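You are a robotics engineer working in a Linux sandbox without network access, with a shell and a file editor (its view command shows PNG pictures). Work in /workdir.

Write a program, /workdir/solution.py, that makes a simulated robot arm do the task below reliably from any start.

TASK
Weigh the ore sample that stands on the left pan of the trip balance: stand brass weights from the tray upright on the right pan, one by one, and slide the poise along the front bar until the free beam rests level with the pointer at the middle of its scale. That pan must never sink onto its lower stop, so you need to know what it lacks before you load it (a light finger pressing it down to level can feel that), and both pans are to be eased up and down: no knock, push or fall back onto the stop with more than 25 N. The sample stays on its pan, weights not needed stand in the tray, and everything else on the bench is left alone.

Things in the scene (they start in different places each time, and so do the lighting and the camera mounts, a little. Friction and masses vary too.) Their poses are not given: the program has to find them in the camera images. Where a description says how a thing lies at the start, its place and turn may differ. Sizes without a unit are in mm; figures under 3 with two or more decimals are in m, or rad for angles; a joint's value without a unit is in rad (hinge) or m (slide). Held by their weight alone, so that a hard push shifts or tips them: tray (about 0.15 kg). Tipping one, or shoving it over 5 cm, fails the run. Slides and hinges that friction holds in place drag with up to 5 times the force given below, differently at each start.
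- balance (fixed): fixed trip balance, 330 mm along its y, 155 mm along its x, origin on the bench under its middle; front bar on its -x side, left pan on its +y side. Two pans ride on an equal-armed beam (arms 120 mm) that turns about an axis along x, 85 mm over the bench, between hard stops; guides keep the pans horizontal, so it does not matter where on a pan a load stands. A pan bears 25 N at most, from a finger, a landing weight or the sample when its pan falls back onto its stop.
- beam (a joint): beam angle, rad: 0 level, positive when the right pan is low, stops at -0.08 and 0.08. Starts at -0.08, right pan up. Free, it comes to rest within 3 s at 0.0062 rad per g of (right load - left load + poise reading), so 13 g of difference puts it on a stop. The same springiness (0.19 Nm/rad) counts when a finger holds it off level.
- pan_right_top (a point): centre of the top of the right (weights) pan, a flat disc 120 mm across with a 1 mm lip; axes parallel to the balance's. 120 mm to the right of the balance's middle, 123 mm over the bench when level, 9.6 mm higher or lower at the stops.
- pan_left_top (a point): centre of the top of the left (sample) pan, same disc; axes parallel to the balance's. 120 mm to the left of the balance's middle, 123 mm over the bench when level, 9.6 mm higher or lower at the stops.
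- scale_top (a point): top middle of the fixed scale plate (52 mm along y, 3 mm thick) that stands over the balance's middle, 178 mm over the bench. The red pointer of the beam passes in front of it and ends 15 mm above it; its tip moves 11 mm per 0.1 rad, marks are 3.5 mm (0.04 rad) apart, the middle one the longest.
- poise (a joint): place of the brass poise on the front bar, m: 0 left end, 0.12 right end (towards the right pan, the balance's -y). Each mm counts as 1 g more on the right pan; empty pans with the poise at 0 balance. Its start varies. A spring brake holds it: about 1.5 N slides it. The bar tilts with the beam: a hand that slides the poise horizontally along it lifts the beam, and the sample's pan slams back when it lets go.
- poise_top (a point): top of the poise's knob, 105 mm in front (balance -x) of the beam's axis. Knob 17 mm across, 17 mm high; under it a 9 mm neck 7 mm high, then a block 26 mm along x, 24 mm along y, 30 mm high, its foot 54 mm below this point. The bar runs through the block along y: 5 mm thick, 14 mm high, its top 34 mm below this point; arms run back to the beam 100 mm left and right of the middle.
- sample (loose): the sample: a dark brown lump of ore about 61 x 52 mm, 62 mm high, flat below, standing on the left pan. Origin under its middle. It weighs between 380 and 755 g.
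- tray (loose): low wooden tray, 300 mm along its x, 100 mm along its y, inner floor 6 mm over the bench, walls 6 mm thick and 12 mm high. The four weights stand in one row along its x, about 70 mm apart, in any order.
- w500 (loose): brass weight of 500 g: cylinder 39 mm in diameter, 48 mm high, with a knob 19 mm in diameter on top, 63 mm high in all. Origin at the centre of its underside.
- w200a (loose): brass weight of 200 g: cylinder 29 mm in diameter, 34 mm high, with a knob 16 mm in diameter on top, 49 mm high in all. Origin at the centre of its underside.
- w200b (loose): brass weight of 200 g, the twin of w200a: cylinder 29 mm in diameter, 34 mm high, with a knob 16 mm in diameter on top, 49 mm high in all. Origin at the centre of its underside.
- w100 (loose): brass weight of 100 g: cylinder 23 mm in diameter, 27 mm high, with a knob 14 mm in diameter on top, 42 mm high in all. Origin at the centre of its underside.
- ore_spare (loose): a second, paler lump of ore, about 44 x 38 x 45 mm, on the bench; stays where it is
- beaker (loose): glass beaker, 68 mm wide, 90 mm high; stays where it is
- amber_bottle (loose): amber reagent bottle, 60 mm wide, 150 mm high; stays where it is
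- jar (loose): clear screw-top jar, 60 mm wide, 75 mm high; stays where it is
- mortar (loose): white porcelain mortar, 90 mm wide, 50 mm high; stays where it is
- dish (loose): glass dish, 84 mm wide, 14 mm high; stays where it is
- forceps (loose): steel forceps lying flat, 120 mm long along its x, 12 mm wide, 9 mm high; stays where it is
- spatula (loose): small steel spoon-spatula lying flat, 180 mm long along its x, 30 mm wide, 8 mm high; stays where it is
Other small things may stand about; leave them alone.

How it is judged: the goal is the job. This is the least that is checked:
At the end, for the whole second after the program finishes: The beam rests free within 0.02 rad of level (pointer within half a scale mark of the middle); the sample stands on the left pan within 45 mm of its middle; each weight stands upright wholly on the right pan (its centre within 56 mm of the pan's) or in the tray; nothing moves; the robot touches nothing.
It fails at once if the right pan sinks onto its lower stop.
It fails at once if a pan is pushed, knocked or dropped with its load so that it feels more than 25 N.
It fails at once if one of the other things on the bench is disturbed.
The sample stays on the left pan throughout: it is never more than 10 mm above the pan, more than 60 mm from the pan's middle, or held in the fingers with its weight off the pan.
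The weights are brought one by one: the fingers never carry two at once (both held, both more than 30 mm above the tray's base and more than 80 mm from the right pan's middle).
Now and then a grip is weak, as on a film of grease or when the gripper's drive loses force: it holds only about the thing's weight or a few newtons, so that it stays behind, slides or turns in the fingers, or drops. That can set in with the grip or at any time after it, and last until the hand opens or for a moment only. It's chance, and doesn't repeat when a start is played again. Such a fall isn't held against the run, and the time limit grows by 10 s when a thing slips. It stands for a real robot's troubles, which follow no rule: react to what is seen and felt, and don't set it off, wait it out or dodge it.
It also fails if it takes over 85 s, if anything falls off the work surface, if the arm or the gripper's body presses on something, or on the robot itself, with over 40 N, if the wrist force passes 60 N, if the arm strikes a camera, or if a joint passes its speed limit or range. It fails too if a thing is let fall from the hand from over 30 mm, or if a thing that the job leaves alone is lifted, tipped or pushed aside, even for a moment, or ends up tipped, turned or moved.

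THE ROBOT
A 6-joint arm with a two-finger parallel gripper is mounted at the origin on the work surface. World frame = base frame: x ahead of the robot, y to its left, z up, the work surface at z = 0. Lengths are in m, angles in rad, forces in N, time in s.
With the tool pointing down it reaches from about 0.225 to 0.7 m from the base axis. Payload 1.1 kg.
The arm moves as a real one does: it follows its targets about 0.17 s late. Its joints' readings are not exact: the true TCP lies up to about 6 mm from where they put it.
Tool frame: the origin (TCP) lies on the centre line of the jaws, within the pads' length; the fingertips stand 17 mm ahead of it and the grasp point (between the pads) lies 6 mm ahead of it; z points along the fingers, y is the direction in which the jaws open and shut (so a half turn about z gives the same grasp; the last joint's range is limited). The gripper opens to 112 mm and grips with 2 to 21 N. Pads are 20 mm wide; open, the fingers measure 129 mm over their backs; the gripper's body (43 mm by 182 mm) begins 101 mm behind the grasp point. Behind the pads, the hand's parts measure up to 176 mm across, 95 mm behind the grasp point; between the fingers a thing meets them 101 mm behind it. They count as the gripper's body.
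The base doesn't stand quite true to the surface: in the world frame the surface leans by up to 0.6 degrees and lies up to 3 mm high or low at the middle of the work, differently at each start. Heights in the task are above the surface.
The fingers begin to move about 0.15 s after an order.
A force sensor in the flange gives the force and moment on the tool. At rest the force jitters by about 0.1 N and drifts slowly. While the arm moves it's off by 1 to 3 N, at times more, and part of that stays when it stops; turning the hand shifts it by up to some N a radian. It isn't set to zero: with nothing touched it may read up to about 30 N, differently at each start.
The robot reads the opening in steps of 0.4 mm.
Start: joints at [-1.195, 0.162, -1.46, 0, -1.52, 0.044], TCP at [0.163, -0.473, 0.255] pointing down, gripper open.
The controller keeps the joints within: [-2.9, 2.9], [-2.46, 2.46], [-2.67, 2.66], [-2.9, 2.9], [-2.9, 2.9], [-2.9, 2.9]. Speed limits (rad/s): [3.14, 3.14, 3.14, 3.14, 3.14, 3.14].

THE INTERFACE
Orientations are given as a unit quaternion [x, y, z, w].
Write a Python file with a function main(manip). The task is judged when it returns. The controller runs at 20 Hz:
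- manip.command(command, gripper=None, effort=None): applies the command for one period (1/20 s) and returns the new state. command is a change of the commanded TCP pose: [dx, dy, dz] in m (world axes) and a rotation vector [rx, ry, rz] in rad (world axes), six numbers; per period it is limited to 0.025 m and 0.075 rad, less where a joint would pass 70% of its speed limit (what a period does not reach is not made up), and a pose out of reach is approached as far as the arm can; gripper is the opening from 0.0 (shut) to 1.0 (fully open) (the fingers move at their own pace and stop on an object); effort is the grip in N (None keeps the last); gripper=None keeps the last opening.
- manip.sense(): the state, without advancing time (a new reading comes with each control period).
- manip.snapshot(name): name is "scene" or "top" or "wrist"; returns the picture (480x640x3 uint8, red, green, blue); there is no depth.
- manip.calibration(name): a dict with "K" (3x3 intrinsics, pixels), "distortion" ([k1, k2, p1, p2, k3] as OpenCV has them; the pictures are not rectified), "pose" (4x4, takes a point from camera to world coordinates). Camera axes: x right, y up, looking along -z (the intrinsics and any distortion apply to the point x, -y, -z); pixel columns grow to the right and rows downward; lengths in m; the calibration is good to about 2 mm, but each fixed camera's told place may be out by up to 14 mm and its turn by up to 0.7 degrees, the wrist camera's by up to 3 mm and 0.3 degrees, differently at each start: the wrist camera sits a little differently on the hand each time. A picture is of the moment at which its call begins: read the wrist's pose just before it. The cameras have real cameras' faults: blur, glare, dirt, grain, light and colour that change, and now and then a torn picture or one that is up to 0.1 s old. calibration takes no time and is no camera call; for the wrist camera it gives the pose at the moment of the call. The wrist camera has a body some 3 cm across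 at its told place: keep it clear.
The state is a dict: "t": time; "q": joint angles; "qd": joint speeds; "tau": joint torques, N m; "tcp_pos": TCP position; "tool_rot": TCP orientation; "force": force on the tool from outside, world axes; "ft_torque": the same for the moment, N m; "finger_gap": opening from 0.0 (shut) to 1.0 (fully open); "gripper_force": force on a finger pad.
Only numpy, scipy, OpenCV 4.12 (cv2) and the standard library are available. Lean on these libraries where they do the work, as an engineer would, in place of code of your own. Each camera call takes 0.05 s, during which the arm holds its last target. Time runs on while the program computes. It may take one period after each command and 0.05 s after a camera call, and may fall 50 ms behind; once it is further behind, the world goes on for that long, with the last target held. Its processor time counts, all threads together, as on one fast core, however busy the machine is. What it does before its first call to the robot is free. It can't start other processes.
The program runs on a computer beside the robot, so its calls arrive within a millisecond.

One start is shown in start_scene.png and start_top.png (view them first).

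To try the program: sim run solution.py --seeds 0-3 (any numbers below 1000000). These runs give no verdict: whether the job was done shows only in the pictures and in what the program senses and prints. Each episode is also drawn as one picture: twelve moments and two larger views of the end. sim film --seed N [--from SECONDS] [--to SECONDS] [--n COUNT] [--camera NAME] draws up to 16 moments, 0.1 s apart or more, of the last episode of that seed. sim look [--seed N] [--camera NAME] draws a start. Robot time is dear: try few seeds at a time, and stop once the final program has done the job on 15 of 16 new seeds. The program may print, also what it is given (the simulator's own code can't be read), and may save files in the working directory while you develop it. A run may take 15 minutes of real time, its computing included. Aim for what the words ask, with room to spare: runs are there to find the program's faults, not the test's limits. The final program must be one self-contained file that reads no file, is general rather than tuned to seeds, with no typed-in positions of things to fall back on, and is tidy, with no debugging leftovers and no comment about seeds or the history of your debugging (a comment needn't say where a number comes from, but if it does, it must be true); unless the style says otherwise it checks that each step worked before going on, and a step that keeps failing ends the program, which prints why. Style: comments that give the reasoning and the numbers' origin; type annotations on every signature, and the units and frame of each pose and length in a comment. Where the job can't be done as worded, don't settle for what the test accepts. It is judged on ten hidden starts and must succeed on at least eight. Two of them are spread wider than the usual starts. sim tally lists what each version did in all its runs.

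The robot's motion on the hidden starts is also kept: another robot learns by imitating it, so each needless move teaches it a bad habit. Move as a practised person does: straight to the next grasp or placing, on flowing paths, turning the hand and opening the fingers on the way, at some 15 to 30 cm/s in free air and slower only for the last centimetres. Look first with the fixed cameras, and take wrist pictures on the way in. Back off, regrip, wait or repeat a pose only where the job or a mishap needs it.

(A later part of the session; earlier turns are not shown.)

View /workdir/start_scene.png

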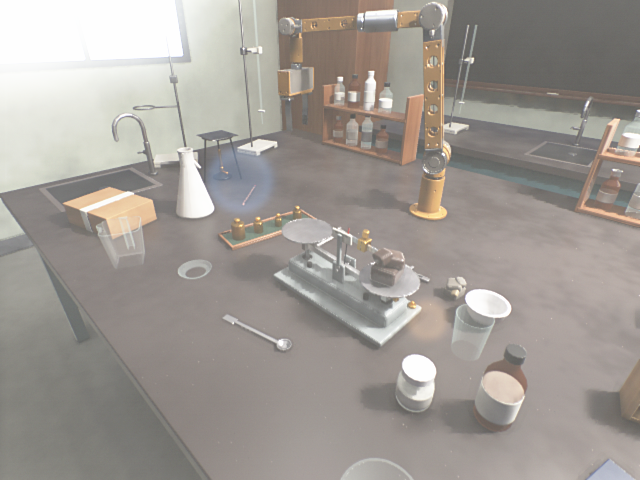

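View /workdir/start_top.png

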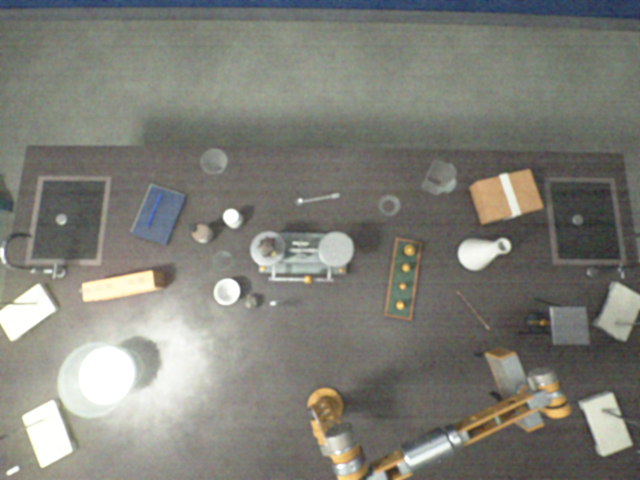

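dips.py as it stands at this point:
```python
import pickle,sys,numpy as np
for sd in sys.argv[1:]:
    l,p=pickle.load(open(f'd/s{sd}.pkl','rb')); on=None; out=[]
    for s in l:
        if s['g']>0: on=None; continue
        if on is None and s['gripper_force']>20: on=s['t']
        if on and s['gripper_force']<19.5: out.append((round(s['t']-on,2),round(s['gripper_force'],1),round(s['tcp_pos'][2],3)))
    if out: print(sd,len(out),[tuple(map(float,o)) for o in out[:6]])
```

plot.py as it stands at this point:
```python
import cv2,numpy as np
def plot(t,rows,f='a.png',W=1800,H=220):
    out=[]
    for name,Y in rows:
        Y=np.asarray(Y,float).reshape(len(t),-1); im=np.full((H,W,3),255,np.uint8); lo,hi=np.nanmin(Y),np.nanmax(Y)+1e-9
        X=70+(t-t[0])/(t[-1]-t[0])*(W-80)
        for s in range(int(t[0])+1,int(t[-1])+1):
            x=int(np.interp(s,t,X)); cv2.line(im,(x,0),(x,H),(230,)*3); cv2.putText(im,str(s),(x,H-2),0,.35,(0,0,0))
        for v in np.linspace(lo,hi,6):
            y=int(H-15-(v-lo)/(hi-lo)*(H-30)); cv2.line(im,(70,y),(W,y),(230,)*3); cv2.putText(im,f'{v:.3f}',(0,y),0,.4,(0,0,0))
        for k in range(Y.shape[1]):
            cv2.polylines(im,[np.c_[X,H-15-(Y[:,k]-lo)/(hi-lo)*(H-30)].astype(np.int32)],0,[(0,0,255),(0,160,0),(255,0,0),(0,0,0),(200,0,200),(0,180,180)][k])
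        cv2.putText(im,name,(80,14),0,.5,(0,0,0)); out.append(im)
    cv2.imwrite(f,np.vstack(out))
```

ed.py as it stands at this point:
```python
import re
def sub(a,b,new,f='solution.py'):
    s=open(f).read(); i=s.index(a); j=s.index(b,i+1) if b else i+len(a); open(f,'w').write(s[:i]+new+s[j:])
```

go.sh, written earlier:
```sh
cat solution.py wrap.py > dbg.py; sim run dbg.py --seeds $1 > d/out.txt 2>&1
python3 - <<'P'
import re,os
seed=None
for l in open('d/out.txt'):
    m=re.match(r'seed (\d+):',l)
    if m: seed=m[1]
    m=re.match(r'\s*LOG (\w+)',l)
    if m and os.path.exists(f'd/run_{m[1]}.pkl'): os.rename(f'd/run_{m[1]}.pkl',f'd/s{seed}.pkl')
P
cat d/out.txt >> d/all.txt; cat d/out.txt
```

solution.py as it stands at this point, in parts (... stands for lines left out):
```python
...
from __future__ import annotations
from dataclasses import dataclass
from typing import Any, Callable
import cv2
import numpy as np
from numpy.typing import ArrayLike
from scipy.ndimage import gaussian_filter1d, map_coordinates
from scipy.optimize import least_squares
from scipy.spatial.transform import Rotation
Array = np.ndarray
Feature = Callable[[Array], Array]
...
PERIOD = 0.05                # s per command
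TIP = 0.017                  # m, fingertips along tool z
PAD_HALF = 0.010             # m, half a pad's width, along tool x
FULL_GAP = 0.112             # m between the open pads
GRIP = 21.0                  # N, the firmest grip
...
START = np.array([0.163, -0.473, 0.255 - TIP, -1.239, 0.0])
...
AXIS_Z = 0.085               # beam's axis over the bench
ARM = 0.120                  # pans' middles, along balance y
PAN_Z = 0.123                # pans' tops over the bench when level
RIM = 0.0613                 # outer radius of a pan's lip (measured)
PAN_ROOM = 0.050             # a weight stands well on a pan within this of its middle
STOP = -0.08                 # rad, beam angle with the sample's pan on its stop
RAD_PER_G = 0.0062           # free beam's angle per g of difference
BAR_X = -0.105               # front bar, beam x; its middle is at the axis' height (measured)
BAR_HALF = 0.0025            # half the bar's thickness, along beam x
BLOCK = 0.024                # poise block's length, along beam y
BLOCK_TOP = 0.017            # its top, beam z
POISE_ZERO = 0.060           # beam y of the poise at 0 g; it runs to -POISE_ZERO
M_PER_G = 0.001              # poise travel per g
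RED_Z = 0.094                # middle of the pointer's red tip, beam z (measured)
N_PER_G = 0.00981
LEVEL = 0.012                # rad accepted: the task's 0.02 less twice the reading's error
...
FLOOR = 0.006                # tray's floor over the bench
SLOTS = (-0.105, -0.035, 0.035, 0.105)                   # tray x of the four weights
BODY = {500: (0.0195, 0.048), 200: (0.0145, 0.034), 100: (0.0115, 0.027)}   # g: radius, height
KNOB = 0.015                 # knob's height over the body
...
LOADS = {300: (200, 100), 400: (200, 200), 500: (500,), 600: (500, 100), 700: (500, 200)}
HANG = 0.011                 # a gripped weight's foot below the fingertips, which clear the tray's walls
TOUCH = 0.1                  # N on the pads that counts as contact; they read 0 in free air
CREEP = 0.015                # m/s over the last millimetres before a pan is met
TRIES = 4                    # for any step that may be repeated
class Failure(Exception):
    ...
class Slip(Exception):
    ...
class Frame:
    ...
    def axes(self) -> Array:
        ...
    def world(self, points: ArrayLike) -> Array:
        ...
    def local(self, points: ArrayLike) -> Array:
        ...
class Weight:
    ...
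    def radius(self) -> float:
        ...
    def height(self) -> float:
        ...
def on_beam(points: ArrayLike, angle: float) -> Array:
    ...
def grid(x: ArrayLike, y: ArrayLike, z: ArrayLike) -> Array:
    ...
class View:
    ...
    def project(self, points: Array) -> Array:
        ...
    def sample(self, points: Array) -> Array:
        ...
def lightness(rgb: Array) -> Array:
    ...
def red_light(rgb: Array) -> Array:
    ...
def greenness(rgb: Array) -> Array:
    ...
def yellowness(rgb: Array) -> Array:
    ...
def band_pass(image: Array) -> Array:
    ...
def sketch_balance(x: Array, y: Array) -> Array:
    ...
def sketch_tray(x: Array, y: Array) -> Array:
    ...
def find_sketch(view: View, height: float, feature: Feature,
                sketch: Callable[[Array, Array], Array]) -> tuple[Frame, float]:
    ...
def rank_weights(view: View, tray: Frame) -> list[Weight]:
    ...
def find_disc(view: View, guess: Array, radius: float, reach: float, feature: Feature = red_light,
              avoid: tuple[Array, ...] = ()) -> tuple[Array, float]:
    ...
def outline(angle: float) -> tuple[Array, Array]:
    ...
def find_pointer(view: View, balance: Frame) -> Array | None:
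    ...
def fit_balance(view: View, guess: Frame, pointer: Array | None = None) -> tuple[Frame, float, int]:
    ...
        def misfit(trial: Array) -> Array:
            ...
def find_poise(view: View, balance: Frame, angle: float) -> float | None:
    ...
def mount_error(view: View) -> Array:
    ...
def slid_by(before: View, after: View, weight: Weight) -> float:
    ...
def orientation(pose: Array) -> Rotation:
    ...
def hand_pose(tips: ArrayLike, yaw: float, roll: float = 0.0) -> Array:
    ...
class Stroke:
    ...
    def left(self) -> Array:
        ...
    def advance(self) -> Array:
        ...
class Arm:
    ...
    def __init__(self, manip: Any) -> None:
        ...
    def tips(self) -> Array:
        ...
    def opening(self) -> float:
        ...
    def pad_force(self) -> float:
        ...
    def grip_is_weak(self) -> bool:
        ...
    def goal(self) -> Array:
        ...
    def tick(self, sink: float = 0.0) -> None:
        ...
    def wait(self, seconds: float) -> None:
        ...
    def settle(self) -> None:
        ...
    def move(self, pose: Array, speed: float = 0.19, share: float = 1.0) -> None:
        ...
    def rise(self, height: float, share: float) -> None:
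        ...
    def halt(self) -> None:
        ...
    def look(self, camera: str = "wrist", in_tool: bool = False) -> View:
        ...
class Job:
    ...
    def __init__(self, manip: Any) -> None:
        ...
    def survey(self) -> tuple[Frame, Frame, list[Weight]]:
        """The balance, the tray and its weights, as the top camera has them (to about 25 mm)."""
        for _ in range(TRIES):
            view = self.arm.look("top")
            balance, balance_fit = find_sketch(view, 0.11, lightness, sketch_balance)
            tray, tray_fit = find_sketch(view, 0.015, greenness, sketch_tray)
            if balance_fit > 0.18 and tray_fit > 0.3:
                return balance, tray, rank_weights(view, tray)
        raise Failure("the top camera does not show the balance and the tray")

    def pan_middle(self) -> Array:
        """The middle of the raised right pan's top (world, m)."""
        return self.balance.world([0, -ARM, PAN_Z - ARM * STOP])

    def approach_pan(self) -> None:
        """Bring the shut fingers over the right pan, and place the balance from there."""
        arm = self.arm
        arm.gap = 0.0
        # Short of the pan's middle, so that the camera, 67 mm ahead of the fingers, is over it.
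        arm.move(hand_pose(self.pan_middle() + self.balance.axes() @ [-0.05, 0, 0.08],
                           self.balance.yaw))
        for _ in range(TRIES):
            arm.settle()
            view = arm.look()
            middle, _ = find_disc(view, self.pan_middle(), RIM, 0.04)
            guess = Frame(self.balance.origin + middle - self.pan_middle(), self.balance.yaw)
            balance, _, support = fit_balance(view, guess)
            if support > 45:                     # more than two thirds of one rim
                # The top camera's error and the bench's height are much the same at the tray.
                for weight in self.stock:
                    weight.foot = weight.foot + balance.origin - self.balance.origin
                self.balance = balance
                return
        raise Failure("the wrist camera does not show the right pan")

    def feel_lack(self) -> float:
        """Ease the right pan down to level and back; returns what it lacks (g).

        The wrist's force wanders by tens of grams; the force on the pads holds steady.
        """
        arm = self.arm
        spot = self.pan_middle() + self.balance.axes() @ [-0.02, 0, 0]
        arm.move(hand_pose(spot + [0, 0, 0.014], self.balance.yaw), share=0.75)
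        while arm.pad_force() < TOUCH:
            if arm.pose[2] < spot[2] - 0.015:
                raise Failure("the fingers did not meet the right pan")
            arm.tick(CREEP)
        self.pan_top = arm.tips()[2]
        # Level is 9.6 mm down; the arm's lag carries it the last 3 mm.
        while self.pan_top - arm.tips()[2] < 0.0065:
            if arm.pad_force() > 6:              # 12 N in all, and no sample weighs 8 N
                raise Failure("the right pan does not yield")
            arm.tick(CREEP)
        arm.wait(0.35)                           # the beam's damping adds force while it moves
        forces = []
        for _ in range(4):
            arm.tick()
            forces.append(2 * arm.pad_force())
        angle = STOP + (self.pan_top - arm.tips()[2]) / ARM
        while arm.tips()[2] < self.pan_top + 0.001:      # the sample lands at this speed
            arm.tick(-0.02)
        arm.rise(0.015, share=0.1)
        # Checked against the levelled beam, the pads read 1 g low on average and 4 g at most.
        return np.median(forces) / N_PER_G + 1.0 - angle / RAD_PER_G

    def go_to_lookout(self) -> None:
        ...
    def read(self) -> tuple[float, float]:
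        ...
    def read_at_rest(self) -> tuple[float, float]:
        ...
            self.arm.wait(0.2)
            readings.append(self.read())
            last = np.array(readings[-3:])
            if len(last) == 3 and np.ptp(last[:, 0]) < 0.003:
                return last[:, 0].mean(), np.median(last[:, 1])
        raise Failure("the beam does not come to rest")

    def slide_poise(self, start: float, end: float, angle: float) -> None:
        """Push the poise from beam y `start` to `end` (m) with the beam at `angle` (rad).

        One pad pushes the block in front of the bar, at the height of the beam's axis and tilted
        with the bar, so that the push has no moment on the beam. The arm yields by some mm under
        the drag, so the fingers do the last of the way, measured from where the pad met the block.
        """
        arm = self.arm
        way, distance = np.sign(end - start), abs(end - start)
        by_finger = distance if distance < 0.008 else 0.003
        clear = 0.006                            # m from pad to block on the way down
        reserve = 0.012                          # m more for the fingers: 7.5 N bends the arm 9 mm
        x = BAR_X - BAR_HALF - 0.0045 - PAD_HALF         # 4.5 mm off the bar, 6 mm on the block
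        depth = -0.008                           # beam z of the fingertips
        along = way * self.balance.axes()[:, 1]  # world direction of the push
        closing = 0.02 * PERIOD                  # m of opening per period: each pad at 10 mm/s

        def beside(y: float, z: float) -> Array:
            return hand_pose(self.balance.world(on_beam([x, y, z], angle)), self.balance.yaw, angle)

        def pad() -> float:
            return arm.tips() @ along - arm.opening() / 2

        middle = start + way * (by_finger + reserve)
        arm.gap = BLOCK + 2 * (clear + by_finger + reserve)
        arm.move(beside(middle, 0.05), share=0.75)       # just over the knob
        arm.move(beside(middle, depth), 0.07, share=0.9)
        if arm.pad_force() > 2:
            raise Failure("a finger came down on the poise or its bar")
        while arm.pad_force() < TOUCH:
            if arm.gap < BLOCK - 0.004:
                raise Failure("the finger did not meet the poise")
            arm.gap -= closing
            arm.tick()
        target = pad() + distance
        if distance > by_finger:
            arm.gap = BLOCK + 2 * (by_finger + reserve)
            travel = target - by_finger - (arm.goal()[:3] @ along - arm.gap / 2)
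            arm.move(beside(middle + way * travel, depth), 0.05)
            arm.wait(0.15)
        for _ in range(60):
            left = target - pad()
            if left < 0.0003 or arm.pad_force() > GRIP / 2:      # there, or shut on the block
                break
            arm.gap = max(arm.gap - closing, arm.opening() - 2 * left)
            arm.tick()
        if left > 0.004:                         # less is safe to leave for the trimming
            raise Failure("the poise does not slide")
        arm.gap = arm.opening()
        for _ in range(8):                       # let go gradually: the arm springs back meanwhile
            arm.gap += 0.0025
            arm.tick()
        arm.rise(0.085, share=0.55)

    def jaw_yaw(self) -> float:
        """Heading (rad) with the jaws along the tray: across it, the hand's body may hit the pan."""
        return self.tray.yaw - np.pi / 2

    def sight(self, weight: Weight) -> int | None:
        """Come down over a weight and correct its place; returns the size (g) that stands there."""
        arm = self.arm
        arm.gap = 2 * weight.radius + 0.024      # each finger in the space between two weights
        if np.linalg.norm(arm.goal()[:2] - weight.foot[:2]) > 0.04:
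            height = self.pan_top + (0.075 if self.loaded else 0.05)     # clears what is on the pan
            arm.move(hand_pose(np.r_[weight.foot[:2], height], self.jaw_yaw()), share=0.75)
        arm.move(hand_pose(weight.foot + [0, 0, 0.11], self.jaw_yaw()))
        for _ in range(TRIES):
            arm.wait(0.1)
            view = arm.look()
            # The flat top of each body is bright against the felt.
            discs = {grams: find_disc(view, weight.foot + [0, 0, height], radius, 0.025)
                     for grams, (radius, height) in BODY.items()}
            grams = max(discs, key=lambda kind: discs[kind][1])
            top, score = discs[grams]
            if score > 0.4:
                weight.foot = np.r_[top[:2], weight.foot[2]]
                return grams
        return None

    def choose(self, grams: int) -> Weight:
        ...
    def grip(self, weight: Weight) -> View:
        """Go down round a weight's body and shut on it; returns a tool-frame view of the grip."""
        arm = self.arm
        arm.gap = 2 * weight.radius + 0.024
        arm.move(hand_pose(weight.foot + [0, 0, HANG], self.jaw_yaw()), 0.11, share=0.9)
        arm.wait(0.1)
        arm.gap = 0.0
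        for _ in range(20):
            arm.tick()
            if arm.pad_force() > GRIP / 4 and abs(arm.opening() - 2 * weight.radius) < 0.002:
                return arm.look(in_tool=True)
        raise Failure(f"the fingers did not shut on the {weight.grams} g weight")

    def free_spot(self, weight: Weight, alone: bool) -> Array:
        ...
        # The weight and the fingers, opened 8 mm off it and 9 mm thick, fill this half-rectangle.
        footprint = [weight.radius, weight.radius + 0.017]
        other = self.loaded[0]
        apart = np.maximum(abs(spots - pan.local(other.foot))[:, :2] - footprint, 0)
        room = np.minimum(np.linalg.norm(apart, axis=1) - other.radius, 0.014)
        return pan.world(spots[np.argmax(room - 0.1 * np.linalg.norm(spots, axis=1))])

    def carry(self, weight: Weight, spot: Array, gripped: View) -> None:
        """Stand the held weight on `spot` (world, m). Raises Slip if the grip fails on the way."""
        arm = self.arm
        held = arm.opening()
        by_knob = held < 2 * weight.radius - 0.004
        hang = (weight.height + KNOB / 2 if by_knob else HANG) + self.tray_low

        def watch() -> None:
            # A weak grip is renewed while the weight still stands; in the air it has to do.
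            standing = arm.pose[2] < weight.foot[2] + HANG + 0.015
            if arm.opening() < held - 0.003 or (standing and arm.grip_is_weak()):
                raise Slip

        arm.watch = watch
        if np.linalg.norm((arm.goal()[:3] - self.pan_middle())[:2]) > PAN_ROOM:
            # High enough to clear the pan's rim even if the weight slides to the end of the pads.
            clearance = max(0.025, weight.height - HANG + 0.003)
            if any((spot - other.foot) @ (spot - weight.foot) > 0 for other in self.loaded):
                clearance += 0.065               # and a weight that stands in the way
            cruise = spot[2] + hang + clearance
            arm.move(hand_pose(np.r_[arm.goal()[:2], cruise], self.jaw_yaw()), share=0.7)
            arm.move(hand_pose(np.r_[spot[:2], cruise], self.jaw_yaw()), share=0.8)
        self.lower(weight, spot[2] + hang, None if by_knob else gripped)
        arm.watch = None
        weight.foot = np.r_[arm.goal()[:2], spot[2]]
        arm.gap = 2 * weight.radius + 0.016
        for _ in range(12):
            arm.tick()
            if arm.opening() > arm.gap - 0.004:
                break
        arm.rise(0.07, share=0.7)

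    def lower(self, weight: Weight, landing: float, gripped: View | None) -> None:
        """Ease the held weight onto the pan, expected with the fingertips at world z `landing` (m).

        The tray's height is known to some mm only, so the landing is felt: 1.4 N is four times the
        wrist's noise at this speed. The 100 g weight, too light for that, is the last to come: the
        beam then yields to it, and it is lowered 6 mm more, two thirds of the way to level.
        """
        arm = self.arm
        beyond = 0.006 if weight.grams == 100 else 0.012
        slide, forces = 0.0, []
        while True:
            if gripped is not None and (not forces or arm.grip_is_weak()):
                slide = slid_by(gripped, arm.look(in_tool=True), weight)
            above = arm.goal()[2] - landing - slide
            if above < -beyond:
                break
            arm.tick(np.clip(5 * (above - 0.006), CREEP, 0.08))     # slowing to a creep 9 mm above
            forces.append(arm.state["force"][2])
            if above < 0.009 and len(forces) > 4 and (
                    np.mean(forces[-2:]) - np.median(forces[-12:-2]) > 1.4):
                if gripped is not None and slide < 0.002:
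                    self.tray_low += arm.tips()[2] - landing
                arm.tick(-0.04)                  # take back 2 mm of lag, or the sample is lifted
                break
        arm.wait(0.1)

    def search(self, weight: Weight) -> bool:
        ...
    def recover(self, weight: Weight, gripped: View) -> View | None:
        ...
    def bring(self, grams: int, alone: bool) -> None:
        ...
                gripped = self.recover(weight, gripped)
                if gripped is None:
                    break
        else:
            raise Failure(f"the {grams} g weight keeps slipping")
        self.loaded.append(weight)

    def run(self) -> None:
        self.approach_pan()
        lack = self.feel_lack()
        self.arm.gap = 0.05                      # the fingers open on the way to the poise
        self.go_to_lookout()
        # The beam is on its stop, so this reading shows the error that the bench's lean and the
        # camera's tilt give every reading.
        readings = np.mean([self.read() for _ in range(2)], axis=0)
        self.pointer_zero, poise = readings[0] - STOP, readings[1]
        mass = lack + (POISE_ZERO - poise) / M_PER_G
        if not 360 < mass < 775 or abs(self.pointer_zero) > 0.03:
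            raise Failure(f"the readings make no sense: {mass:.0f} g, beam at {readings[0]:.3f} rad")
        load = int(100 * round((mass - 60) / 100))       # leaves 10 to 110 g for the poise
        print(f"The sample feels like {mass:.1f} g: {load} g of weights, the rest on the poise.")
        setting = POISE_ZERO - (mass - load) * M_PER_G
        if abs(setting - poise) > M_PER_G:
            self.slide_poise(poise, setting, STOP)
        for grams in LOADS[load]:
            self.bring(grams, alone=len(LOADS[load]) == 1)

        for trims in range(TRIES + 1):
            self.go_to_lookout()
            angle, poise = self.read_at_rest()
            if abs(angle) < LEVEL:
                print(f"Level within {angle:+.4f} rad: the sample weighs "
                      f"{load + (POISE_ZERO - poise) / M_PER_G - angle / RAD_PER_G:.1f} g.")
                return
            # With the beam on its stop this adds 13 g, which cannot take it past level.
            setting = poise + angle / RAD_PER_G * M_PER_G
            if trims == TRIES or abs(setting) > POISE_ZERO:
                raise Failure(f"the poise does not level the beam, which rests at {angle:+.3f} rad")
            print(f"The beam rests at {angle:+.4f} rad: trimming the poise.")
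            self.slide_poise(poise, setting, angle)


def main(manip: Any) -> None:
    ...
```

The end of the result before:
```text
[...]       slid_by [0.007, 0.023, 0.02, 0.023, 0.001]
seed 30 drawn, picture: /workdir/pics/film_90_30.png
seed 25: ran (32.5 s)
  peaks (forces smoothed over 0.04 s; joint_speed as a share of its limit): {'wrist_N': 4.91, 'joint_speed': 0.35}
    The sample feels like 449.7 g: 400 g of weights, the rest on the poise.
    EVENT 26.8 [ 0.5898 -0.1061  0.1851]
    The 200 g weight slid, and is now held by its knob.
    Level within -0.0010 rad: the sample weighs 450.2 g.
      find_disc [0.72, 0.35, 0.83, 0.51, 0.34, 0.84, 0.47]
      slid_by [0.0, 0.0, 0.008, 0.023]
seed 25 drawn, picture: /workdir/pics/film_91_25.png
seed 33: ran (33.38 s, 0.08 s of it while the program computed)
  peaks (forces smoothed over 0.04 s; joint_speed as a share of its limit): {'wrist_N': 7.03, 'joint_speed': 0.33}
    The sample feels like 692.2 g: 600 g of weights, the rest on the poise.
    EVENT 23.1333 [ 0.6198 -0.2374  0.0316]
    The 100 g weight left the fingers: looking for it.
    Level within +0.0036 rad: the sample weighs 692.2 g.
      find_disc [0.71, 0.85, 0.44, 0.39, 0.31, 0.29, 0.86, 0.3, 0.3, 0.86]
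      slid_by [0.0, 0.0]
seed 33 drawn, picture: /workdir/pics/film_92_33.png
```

```bash
cd /workdir; python3 -c "
import cv2,numpy as np
I=[cv2.imread(f'pics/film_{s}.png')[675:,:600] for s in ('89_27','90_30','91_25','92_33')]
cv2.imwrite('a.png',np.vstack([np.hstack(I[:2]),np.hstack(I[2:])]))"
sh go.sh 100-115 | grep -E "^seed.*ran|wrist_N|The |Level|Stop|Error|slid_by" | cut -c1-200; python3 dips.py $(seq 100 115)
```

View /workdir/a.png

```text
seed 100: ran (32.27 s, 0.62 s of it while the program computed)
  peaks (forces smoothed over 0.04 s; joint_speed as a share of its limit): {'wrist_N': 6.68, 'joint_speed': 0.32}
    The sample feels like 616.3 g: 600 g of weights, the rest on the poise.
    Level within +0.0028 rad: the sample weighs 614.6 g.
      slid_by [0.0, 0.005]
seed 101: ran (34.58 s, 0.78 s of it while the program computed)
  peaks (forces smoothed over 0.04 s; joint_speed as a share of its limit): {'wrist_N': 5.96, 'joint_speed': 0.37}
    The sample feels like 470.9 g: 400 g of weights, the rest on the poise.
    Level within -0.0015 rad: the sample weighs 471.2 g.
      slid_by [0.003, 0.0]
seed 102: ran (24.82 s, 0.47 s of it while the program computed)
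  peaks (forces smoothed over 0.04 s; joint_speed as a share of its limit): {'wrist_N': 6.99, 'joint_speed': 0.32}
    The sample feels like 582.1 g: 500 g of weights, the rest on the poise.
    Level within +0.0016 rad: the sample weighs 582.0 g.
      slid_by [0.0]
seed 103: ran (34.09 s, 0.14 s of it while the program computed)
  peaks (forces smoothed over 0.04 s; joint_speed as a share of its limit): {'wrist_N': 6.91, 'joint_speed': 0.37}
    The sample feels like 613.0 g: 600 g of weights, the rest on the poise.
    Level within +0.0044 rad: the sample weighs 612.3 g.
      slid_by [0.0, 0.0]
seed 104: ran (31.23 s, 0.08 s of it while the program computed)
  peaks (forces smoothed over 0.04 s; joint_speed as a share of its limit): {'wrist_N': 7.26, 'joint_speed': 0.33}
    The sample feels like 706.9 g: 600 g of weights, the rest on the poise.
    Level within +0.0044 rad: the sample weighs 707.0 g.
      slid_by [0.0, 0.0]
seed 105: ran (25.81 s, 0.21 s of it while the program computed)
  peaks (forces smoothed over 0.04 s; joint_speed as a share of its limit): {'wrist_N': 6.56, 'joint_speed': 0.38}
    The sample feels like 510.5 g: 500 g of weights, the rest on the poise.
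    Level within +0.0037 rad: the sample weighs 508.9 g.
      slid_by [0.0]
seed 106: ran (24.39 s, 0.34 s of it while the program computed)
  peaks (forces smoothed over 0.04 s; joint_speed as a share of its limit): {'wrist_N': 6.85, 'joint_speed': 0.36}
    The sample feels like 527.8 g: 500 g of weights, the rest on the poise.
    Level within +0.0030 rad: the sample weighs 525.8 g.
      slid_by [0.0]
seed 107: ran (32.83 s, 0.48 s of it while the program computed)
  peaks (forces smoothed over 0.04 s; joint_speed as a share of its limit): {'wrist_N': 5.52, 'joint_speed': 0.35}
    The sample feels like 426.9 g: 400 g of weights, the rest on the poise.
    Level within -0.0044 rad: the sample weighs 426.7 g.
      slid_by [0.0, 0.0]
seed 108: ran (31.95 s, 0.15 s of it while the program computed)
  peaks (forces smoothed over 0.04 s; joint_speed as a share of its limit): {'wrist_N': 7.24, 'joint_speed': 0.35}
    The sample feels like 688.0 g: 600 g of weights, the rest on the poise.
    Level within +0.0033 rad: the sample weighs 687.7 g.
      slid_by [0.0, 0.0]
seed 109: ran (30.18 s, 0.28 s of it while the program computed)
  peaks (forces smoothed over 0.04 s; joint_speed as a share of its limit): {'wrist_N': 5.26, 'joint_speed': 0.34}
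    The sample feels like 500.8 g: 400 g of weights, the rest on the poise.
    Level within -0.0000 rad: the sample weighs 501.0 g.
      slid_by [0.0, 0.0]
seed 110: ran (32.21 s, 0.11 s of it while the program computed)
  peaks (forces smoothed over 0.04 s; joint_speed as a share of its limit): {'wrist_N': 7.83, 'joint_speed': 0.36}
    The sample feels like 461.8 g: 400 g of weights, the rest on the poise.
    Level within +0.0046 rad: the sample weighs 461.3 g.
      slid_by [0.001, 0.0]
seed 111: ran (32.77 s, 0.47 s of it while the program computed)
  peaks (forces smoothed over 0.04 s; joint_speed as a share of its limit): {'wrist_N': 6.81, 'joint_speed': 0.37}
    The sample feels like 714.1 g: 700 g of weights, the rest on the poise.
    Level within -0.0003 rad: the sample weighs 712.1 g.
      slid_by [0.0, 0.0]
seed 112: ran (33.04 s, 0.24 s of it while the program computed)
  peaks (forces smoothed over 0.04 s; joint_speed as a share of its limit): {'wrist_N': 6.81, 'joint_speed': 0.3}
    The sample feels like 632.7 g: 600 g of weights, the rest on the poise.
    Level within +0.0028 rad: the sample weighs 632.5 g.
      slid_by [0.0, 0.0]
seed 113: ran (31.62 s, 0.23 s of it while the program computed)
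  peaks (forces smoothed over 0.04 s; joint_speed as a share of its limit): {'wrist_N': 6.97, 'joint_speed': 0.35}
    The sample feels like 652.9 g: 600 g of weights, the rest on the poise.
    The grip on the 100 g weight is weak: gripping anew.
    Level within +0.0035 rad: the sample weighs 652.7 g.
      slid_by [0.0, 0.0]
seed 114: ran (31.43 s, 0.23 s of it while the program computed)
  peaks (forces smoothed over 0.04 s; joint_speed as a share of its limit): {'wrist_N': 7.07, 'joint_speed': 0.37}
    The sample feels like 754.7 g: 700 g of weights, the rest on the poise.
    Level within +0.0005 rad: the sample weighs 755.4 g.
      slid_by [0.0, 0.0]
seed 115: ran (33.41 s, 0.11 s of it while the program computed)
  peaks (forces smoothed over 0.04 s; joint_speed as a share of its limit): {'wrist_N': 6.97, 'joint_speed': 0.38}
    The sample feels like 473.0 g: 400 g of weights, the rest on the poise.
    Level within -0.0003 rad: the sample weighs 473.3 g.
      slid_by [0.0, 0.0]
100 2 [(0.65, 11.9, 0.115), (0.7, 6.9, 0.128)]
101 2 [(0.25, 14.6, 0.031), (0.3, 13.7, 0.033)]
113 2 [(0.2, 9.7, 0.034), (0.25, 8.4, 0.035)]
```

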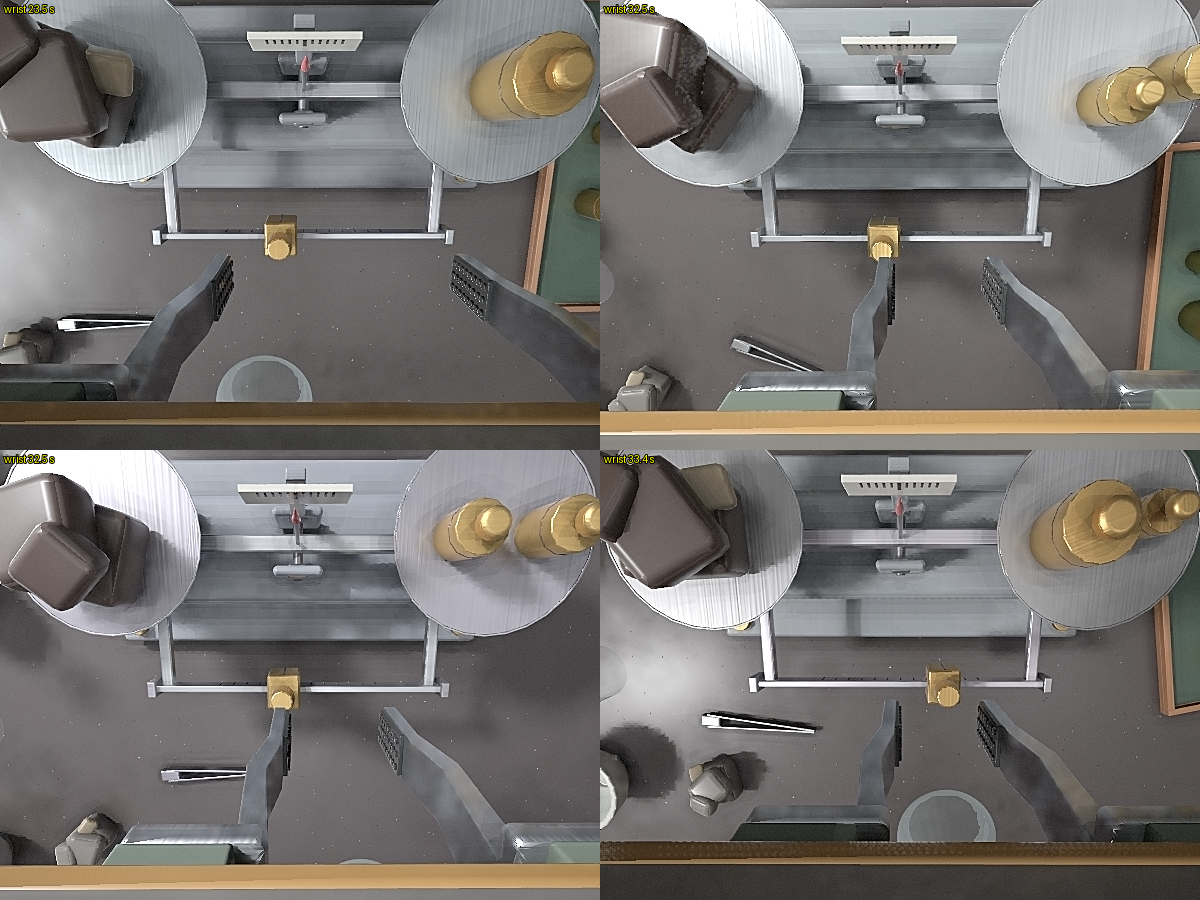

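```bash
cd /workdir; cat > audit.py <<'E'
import pickle,numpy as np,sys
from solution import *
from plot import plot
V=lambda im,c:View(im.astype(np.float32),c['K'],c['distortion'],c['pose'])
for sd in map(int,sys.argv[1:]):
    l,p=pickle.load(open(f'd/s{sd}.pkl','rb'))
    b,_=find_sketch(V(*p[3][1:3]),.11,lightness,sketch_balance); v=V(*p[4][1:3]); g=b.world([0,-.12,.1326]); m,_=find_disc(v,g,RIM,.04); b=fit_balance(v,Frame(b.origin+m-g,b.yaw))[0]
    G=lambda k:np.array([s[k] for s in l]); t=G('t'); P=G('tcp_pos')+Rotation.from_quat(G('tool_rot')).apply([0,0,TIP]); f=G('gripper_force'); gap=G('finger_gap')*.112; g=G('g'); F=G('force')[:,2]
    i=np.argmax(f>.1); top=P[i,2]; pan=b.world([0,-.12,0]); d=np.linalg.norm((P-pan)[:,:2],axis=1); vz=np.gradient(P[:,2],t)
    j=i+np.argmax(f[i:]<.1); 
    held=(f>18)&(g==0); rim=held&(abs(d-RIM)<gap/2)
    free=(t>t[j]+1)&~held&(abs(d-RIM)<.03)&(P[:,2]<.2)
    out=f'{sd} pan r {np.hypot(*pan[:2]):.3f} touch v {-vz[i-2]*1e3:.0f} release v {vz[j-8:j-2].max()*1e3:.0f} rimclear {(P[rim,2]-HANG-top).min()*1e3:.0f} |'
    for k in np.where(held[:-1]&(g[1:]>0)&(d[:-1]<.06))[0]:
        z=(P[k-14:k+7,2]-top-HANG)*1e3; Fk=F[k-14:k+7]-np.median(F[k-14:k-6]); c=np.argmax(Fk>max(.6,Fk[-8:-3].mean()/2))
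        out+=f' {gap[k]*1e3:.0f}mm v {-vz[k-14+c-2]*1e3:.0f} zc {z[c]:.1f} past {z[c]-z.min():.1f} F {Fk.max():.1f} d {d[k]*1e3:.0f};'
    print(out)
plot(t,[('speed',np.linalg.norm(np.gradient(P,t,axis=0),axis=1)),('z',P[:,2]),('xy',P[:,:2]),('qd',G('qd')),('gap',gap)],H=250)
E
python3 audit.py $(seq 100 115)
```

View /workdir/a.png

```text
100 pan r 0.523 touch v 15 release v 26 rimclear 25 | 39mm v 9 zc 0.0 past 0.9 F 5.4 d 24; 22mm v 15 zc 5.3 past 1.7 F 2.8 d 23;
101 pan r 0.668 touch v 15 release v 28 rimclear 26 | 29mm v 22 zc 3.6 past 2.2 F 4.0 d 24; 29mm v 19 zc 1.7 past 2.7 F 2.2 d 20;
102 pan r 0.497 touch v 16 release v 23 rimclear 41 | 39mm v 9 zc -0.0 past 0.8 F 4.8 d 2;
103 pan r 0.630 touch v 16 release v 25 rimclear 26 | 39mm v 3 zc 0.6 past 0.1 F 4.7 d 26; 22mm v 20 zc 1.3 past 2.5 F 1.7 d 20;
104 pan r 0.520 touch v 16 release v 20 rimclear 30 | 39mm v 14 zc 3.9 past 0.9 F 6.0 d 23; 22mm v 11 zc 8.0 past 9.8 F 1.5 d 23;
105 pan r 0.667 touch v 15 release v 27 rimclear 38 | 39mm v 5 zc -0.4 past 0.0 F 5.1 d 3;
106 pan r 0.607 touch v 15 release v 29 rimclear 40 | 39mm v 12 zc 3.5 past 0.1 F 5.0 d 1;
107 pan r 0.600 touch v 16 release v 29 rimclear 26 | 29mm v 15 zc -1.0 past 1.2 F 3.7 d 24; 29mm v 16 zc -1.5 past 1.3 F 2.5 d 20;
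108 pan r 0.580 touch v 11 release v 20 rimclear 27 | 39mm v 16 zc 1.0 past 0.0 F 5.1 d 23; 22mm v 18 zc 1.0 past 5.7 F 2.1 d 23;
109 pan r 0.581 touch v 16 release v 28 rimclear 24 | 29mm v 18 zc -2.3 past 2.9 F 3.9 d 28; 29mm v 15 zc -1.9 past 2.3 F 2.3 d 17;
110 pan r 0.616 touch v 11 release v 28 rimclear 27 | 29mm v 9 zc 3.4 past 2.5 F 5.0 d 24; 29mm v 17 zc 3.7 past 1.3 F 3.0 d 20;
111 pan r 0.620 touch v 15 release v 19 rimclear 26 | 39mm v 15 zc -0.5 past 0.0 F 5.5 d 25; 29mm v 11 zc 3.6 past 6.9 F 2.0 d 23;
112 pan r 0.458 touch v 15 release v 20 rimclear 25 | 39mm v 15 zc -0.7 past 0.1 F 6.1 d 27; 22mm v 15 zc -0.4 past 6.1 F 1.4 d 19;
113 pan r 0.553 touch v 15 release v 20 rimclear 27 | 39mm v 15 zc 2.0 past 0.2 F 5.6 d 25; 22mm v 16 zc 0.9 past 1.5 F 2.0 d 21;
114 pan r 0.697 touch v 16 release v 18 rimclear 26 | 39mm v 11 zc -1.7 past 0.1 F 4.8 d 24; 29mm v 15 zc -1.7 past 1.2 F 3.3 d 24;
115 pan r 0.710 touch v 20 release v 26 rimclear 20 | 29mm v 6 zc -3.8 past 1.4 F 4.5 d 23; 29mm v 3 zc 2.1 past 8.6 F 2.2 d 23;
```

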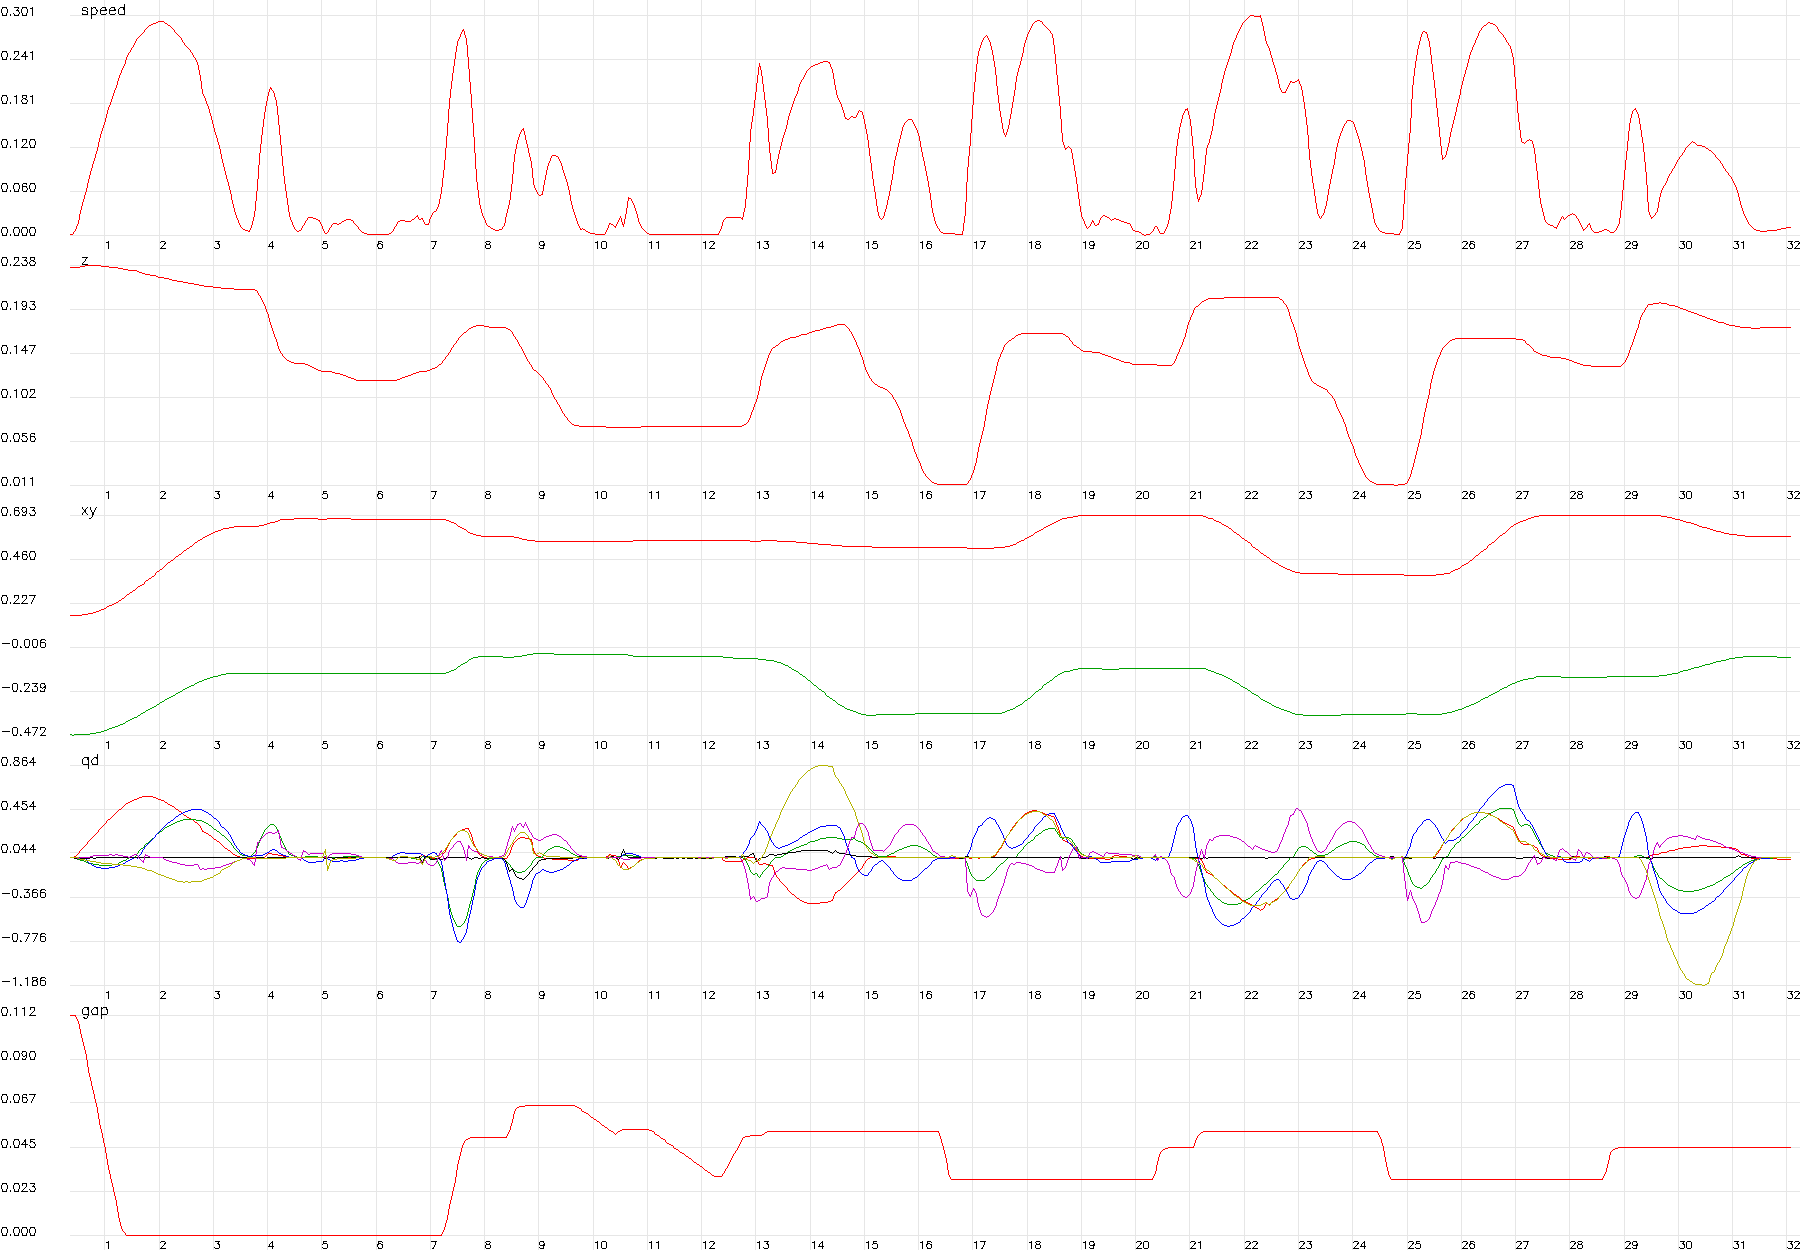

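```bash
cd /workdir; python3 - <<'E'
from ed import sub
sub('    def rise(',None,'''    def reach_down(self, pose: Array, speed: float) -> bool:
        """Take the open fingers down to a hand pose; stops, False, if they land on something."""
        self.move(pose, speed, share=0)
        while self.strokes:
            self.tick()
            if self.pad_force() > 2:
                self.halt()
                return False
        return True

    def rise(''')
sub('    def slide_poise(','    def jaw_yaw','''    def slide_poise(self, start: float, end: float, angle: float) -> bool:
        """Push the poise from beam y `start` to `end` (m) with the beam at `angle` (rad), and lift
        the hand off; returns whether it got there.

        One pad pushes the block in front of the bar, at the height of the beam's axis and tilted
        with the bar, so that the push has no moment on the beam. The arm yields under the drag, so
        the fingers do the last of the way, measured from where the pad met the block.
        """
        arm = self.arm
        way, distance = np.sign(end - start), abs(end - start)
        by_finger = distance if distance < 0.008 else 0.003
        clear = 0.006                            # m from pad to block on the way down
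        reserve = 0.012                          # m more for the fingers, for the arm's yield
        x = BAR_X - BAR_HALF - 0.0045 - PAD_HALF         # 4.5 mm off the bar, 6 mm on the block
        depth = -0.008                           # m, beam z of the fingertips
        along = way * self.balance.axes()[:, 1]  # world direction of the push
        closing = 0.02 * PERIOD                  # m of opening per period: each pad at 10 mm/s
        middle = start + way * (by_finger + reserve)     # beam y of the hand on the way down

        def beside(y: float, z: float) -> Array:
            """The hand pose in front of the bar with the fingertips at beam y, z (m)."""
            return hand_pose(self.balance.world(on_beam([x, y, z], angle)), self.balance.yaw, angle)

        def pad() -> float:
            """The pushing pad's place along the push (m)."""
            return arm.tips() @ along - arm.opening() / 2

        def push() -> bool:
            while arm.pad_force() < TOUCH:
                if arm.gap < BLOCK - 0.004:
                    return False
                arm.gap -= closing
                arm.tick()
            target = pad() + distance
            if distance > by_finger:
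                arm.gap = BLOCK + 2 * (by_finger + reserve)
                travel = target - by_finger - (arm.goal()[:3] @ along - arm.gap / 2)
                arm.move(beside(middle + way * travel, depth), 0.05)
                arm.wait(0.15)
            for _ in range(60):
                if target - pad() < 0.0003 or arm.pad_force() > GRIP / 2:    # there, or shut on it
                    break
                arm.gap = max(arm.gap - closing, arm.opening() - 2 * (target - pad()))
                arm.tick()
            return abs(target - pad()) < 0.004   # 4 g is safe to leave for the trimming

        arm.gap = BLOCK + 2 * (clear + by_finger + reserve)
        arm.move(beside(middle, 0.05), share=0.75)       # just over the knob
        arrived = arm.reach_down(beside(middle, depth), 0.07) and push()
        arm.gap = arm.opening()
        for _ in range(8):                       # let go gradually: the arm springs back meanwhile
            arm.gap += 0.0025
            arm.tick()
        arm.rise(0.085, share=0.55)
        return arrived

    def preset_poise(self, poise: float, setting: float) -> None:
        """Bring the poise from beam y `poise` to `setting` (m) while the beam is on its stop."""
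        for _ in range(TRIES):
            if abs(setting - poise) < M_PER_G or self.slide_poise(poise, setting, STOP):
                return
            self.go_to_lookout()
            _, poise = self.read()
        raise Failure("the poise cannot be set")

''')
sub('''        if abs(setting - poise) > M_PER_G:
            self.slide_poise(poise, setting, STOP)
''',None,'''        self.preset_poise(poise, setting)
''')
sub('''        setting = POISE_ZERO - (mass - load) * M_PER_G
        self.preset_poise(poise, setting)''',None,'''        self.preset_poise(poise, POISE_ZERO - (mass - load) * M_PER_G)''')
sub('''        arm.gap = 2 * weight.radius + 0.024
        arm.move(hand_pose(weight.foot + [0, 0, HANG]''','    def carry(','''        for _ in range(TRIES):
            arm.gap = 2 * weight.radius + STRADDLE
            if arm.reach_down(hand_pose(weight.foot + [0, 0, HANG], self.jaw_yaw()), 0.11):
                arm.gap = 0.0
                for _ in range(20):
                    arm.tick()
                    if arm.pad_force() > 2 and abs(arm.opening() - 2 * weight.radius) < 0.002:
                        return arm.look(in_tool=True)
            if self.sight(weight) != weight.grams:
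                break
        raise Failure(f"the fingers do not shut on the {weight.grams} g weight")

    def free_spot(self, weight: Weight, alone: bool) -> Array:
        """Where on the right pan to stand a weight (world, m), leaving room for the fingers."""
        pan = Frame(np.r_[self.pan_middle()[:2], self.pan_top], self.jaw_yaw())
        # The pan's middle is best, or up to 20 mm nearer if that is at the end of the arm's reach.
        reach = np.linalg.norm(pan.origin[:2])
        inward = np.clip(reach - 0.68, 0, 0.02) / reach
        best = pan.local(pan.origin * [1 - inward, 1 - inward, 1])
        if not self.loaded:                      # the first of two goes to the side far from the tray
            return pan.world(best - [0 if alone else 0.024, 0, 0])
        span = np.arange(-0.046, 0.047, 0.002)
        spots = grid(span, span, 0).reshape(-1, 3)
        spots = spots[np.linalg.norm(spots, axis=1) < 0.056 - weight.radius]
        # Half the rectangle filled by the weight and the fingers, opened 8 mm off it and 9 mm thick.
        footprint = [weight.radius, weight.radius + 0.017]
        other = self.loaded[0]
        apart = np.maximum(abs(spots - pan.local(other.foot))[:, :2] - footprint, 0)
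        room = np.minimum(np.linalg.norm(apart, axis=1) - other.radius, 0.014)
        return pan.world(spots[np.argmax(room - 0.1 * np.linalg.norm(spots - best, axis=1))])

''')
sub('2 * weight.radius + 0.024      # each finger in the space between two weights',None,'2 * weight.radius + STRADDLE')
sub('''
TOUCH =''',None,'''STRADDLE = 0.024             # opening over a weight's width: each finger midway to the next weight

TOUCH =''')
sub('        The tray\'s height is known to some mm only','        """\n        arm = self.arm\n        beyond','''        The tray's height is known to some mm only, so the landing is felt: 1.4 N is four times the
        wrist's noise at this speed. A second weight may be too light for that. But by then the
        height is known, and the beam yields to it: it goes 6 mm lower at most, still short of level.
''')
sub('0.006 if weight.grams == 100 else',None,'0.006 if self.loaded else')
sub('arm.rise(0.07, share=0.7)',None,'arm.rise(0.07, share=0.6)')
sub('the pads read 1 g low on average and 4 g at most.',None,'the pads read about 1 g low.')
sub('''    def run(self) -> None:
''',None,'''    def run(self) -> None:
        """Feel the lack, set the poise, load the pan, and trim until the beam is level."""
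''')
E
awk 'length>102' solution.py; python3 -m pyflakes solution.py 2>&1 | head; sim run solution.py --seeds 200-215 > d/final.txt; grep -E "^seed.*ran|wrist_N|The |Level|Stop|Error|line " d/final.txt | sed 's/peaks.*: {/{/' | cut -c1-150; grep drawn d/final.txt | head -2
```

```text
HANG = 0.011                 # a gripped weight's foot below the fingertips, which clear the tray's walls
seed 200: ran (23.44 s, 0.09 s of it while the program computed)
  {'wrist_N': 6.6, 'joint_speed': 0.36}
    The sample feels like 551.6 g: 500 g of weights, the rest on the poise.
    Level within +0.0010 rad: the sample weighs 551.3 g.
seed 201: ran (24.39 s, 0.14 s of it while the program computed)
  {'wrist_N': 7.71, 'joint_speed': 0.38}
    The sample feels like 608.6 g: 500 g of weights, the rest on the poise.
    Level within +0.0032 rad: the sample weighs 608.2 g.
seed 202: ran (31.12 s, 0.23 s of it while the program computed)
  {'wrist_N': 7.08, 'joint_speed': 0.37}
    The sample feels like 733.2 g: 700 g of weights, the rest on the poise.
    Level within +0.0003 rad: the sample weighs 732.2 g.
seed 203: ran (30.02 s, 0.17 s of it while the program computed)
  {'wrist_N': 6.9, 'joint_speed': 0.34}
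    The sample feels like 681.8 g: 600 g of weights, the rest on the poise.
    Level within +0.0028 rad: the sample weighs 681.8 g.
seed 204: ran (33.2 s)
  {'wrist_N': 7.23, 'joint_speed': 0.34}
    The sample feels like 491.9 g: 400 g of weights, the rest on the poise.
    Level within +0.0038 rad: the sample weighs 492.1 g.
seed 205: ran (31.22 s, 0.07 s of it while the program computed)
  {'wrist_N': 6.95, 'joint_speed': 0.35}
    The sample feels like 505.1 g: 400 g of weights, the rest on the poise.
    Level within +0.0102 rad: the sample weighs 502.9 g.
seed 206: ran (35.28 s, 0.23 s of it while the program computed)
  {'wrist_N': 7.09, 'joint_speed': 0.35}
    The sample feels like 638.0 g: 600 g of weights, the rest on the poise.
    The 500 g weight left the fingers: looking for it.
    Level within +0.0025 rad: the sample weighs 637.1 g.
seed 207: ran (31.52 s, 0.17 s of it while the program computed)
  {'wrist_N': 7.15, 'joint_speed': 0.36}
    The sample feels like 612.9 g: 600 g of weights, the rest on the poise.
    Level within +0.0041 rad: the sample weighs 612.3 g.
seed 208: ran (32.53 s, 0.08 s of it while the program computed)
  {'wrist_N': 7.62, 'joint_speed': 0.35}
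    The sample feels like 745.6 g: 700 g of weights, the rest on the poise.
    Level within +0.0020 rad: the sample weighs 744.7 g.
seed 209: ran (34.26 s, 0.11 s of it while the program computed)
  {'wrist_N': 7.51, 'joint_speed': 0.32}
    The sample feels like 739.9 g: 700 g of weights, the rest on the poise.
    Level within +0.0013 rad: the sample weighs 739.8 g.
seed 210: ran (33.12 s, 0.07 s of it while the program computed)
  {'wrist_N': 8.17, 'joint_speed': 0.36}
    The sample feels like 436.2 g: 400 g of weights, the rest on the poise.
    Level within +0.0028 rad: the sample weighs 436.1 g.
seed 211: ran (31.8 s, 0.15 s of it while the program computed)
  {'wrist_N': 7.0, 'joint_speed': 0.36}
    The sample feels like 673.3 g: 600 g of weights, the rest on the poise.
    Level within +0.0038 rad: the sample weighs 672.9 g.
seed 212: ran (31.9 s, 0.1 s of it while the program computed)
  {'wrist_N': 6.33, 'joint_speed': 0.36}
    The sample feels like 471.2 g: 400 g of weights, the rest on the poise.
    Level within +0.0005 rad: the sample weighs 471.4 g.
seed 213: ran (34.13 s, 0.07 s of it while the program computed)
  {'wrist_N': 8.71, 'joint_speed': 0.31}
    The sample feels like 495.5 g: 400 g of weights, the rest on the poise.
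    Level within -0.0020 rad: the sample weighs 495.3 g.
seed 214: ran (33.7 s, 0.05 s of it while the program computed)
  {'wrist_N': 7.6, 'joint_speed': 0.38}
    The sample feels like 692.8 g: 600 g of weights, the rest on the poise.
    Level within +0.0064 rad: the sample weighs 690.2 g.
seed 215: ran (32.46 s, 0.16 s of it while the program computed)
  {'wrist_N': 7.11, 'joint_speed': 0.37}
    The sample feels like 717.9 g: 700 g of weights, the rest on the poise.
    Level within -0.0005 rad: the sample weighs 717.8 g.
seed 200 drawn, picture: /workdir/pics/film_124_200.png
seed 201 drawn, picture: /workdir/pics/film_124_201.png
```

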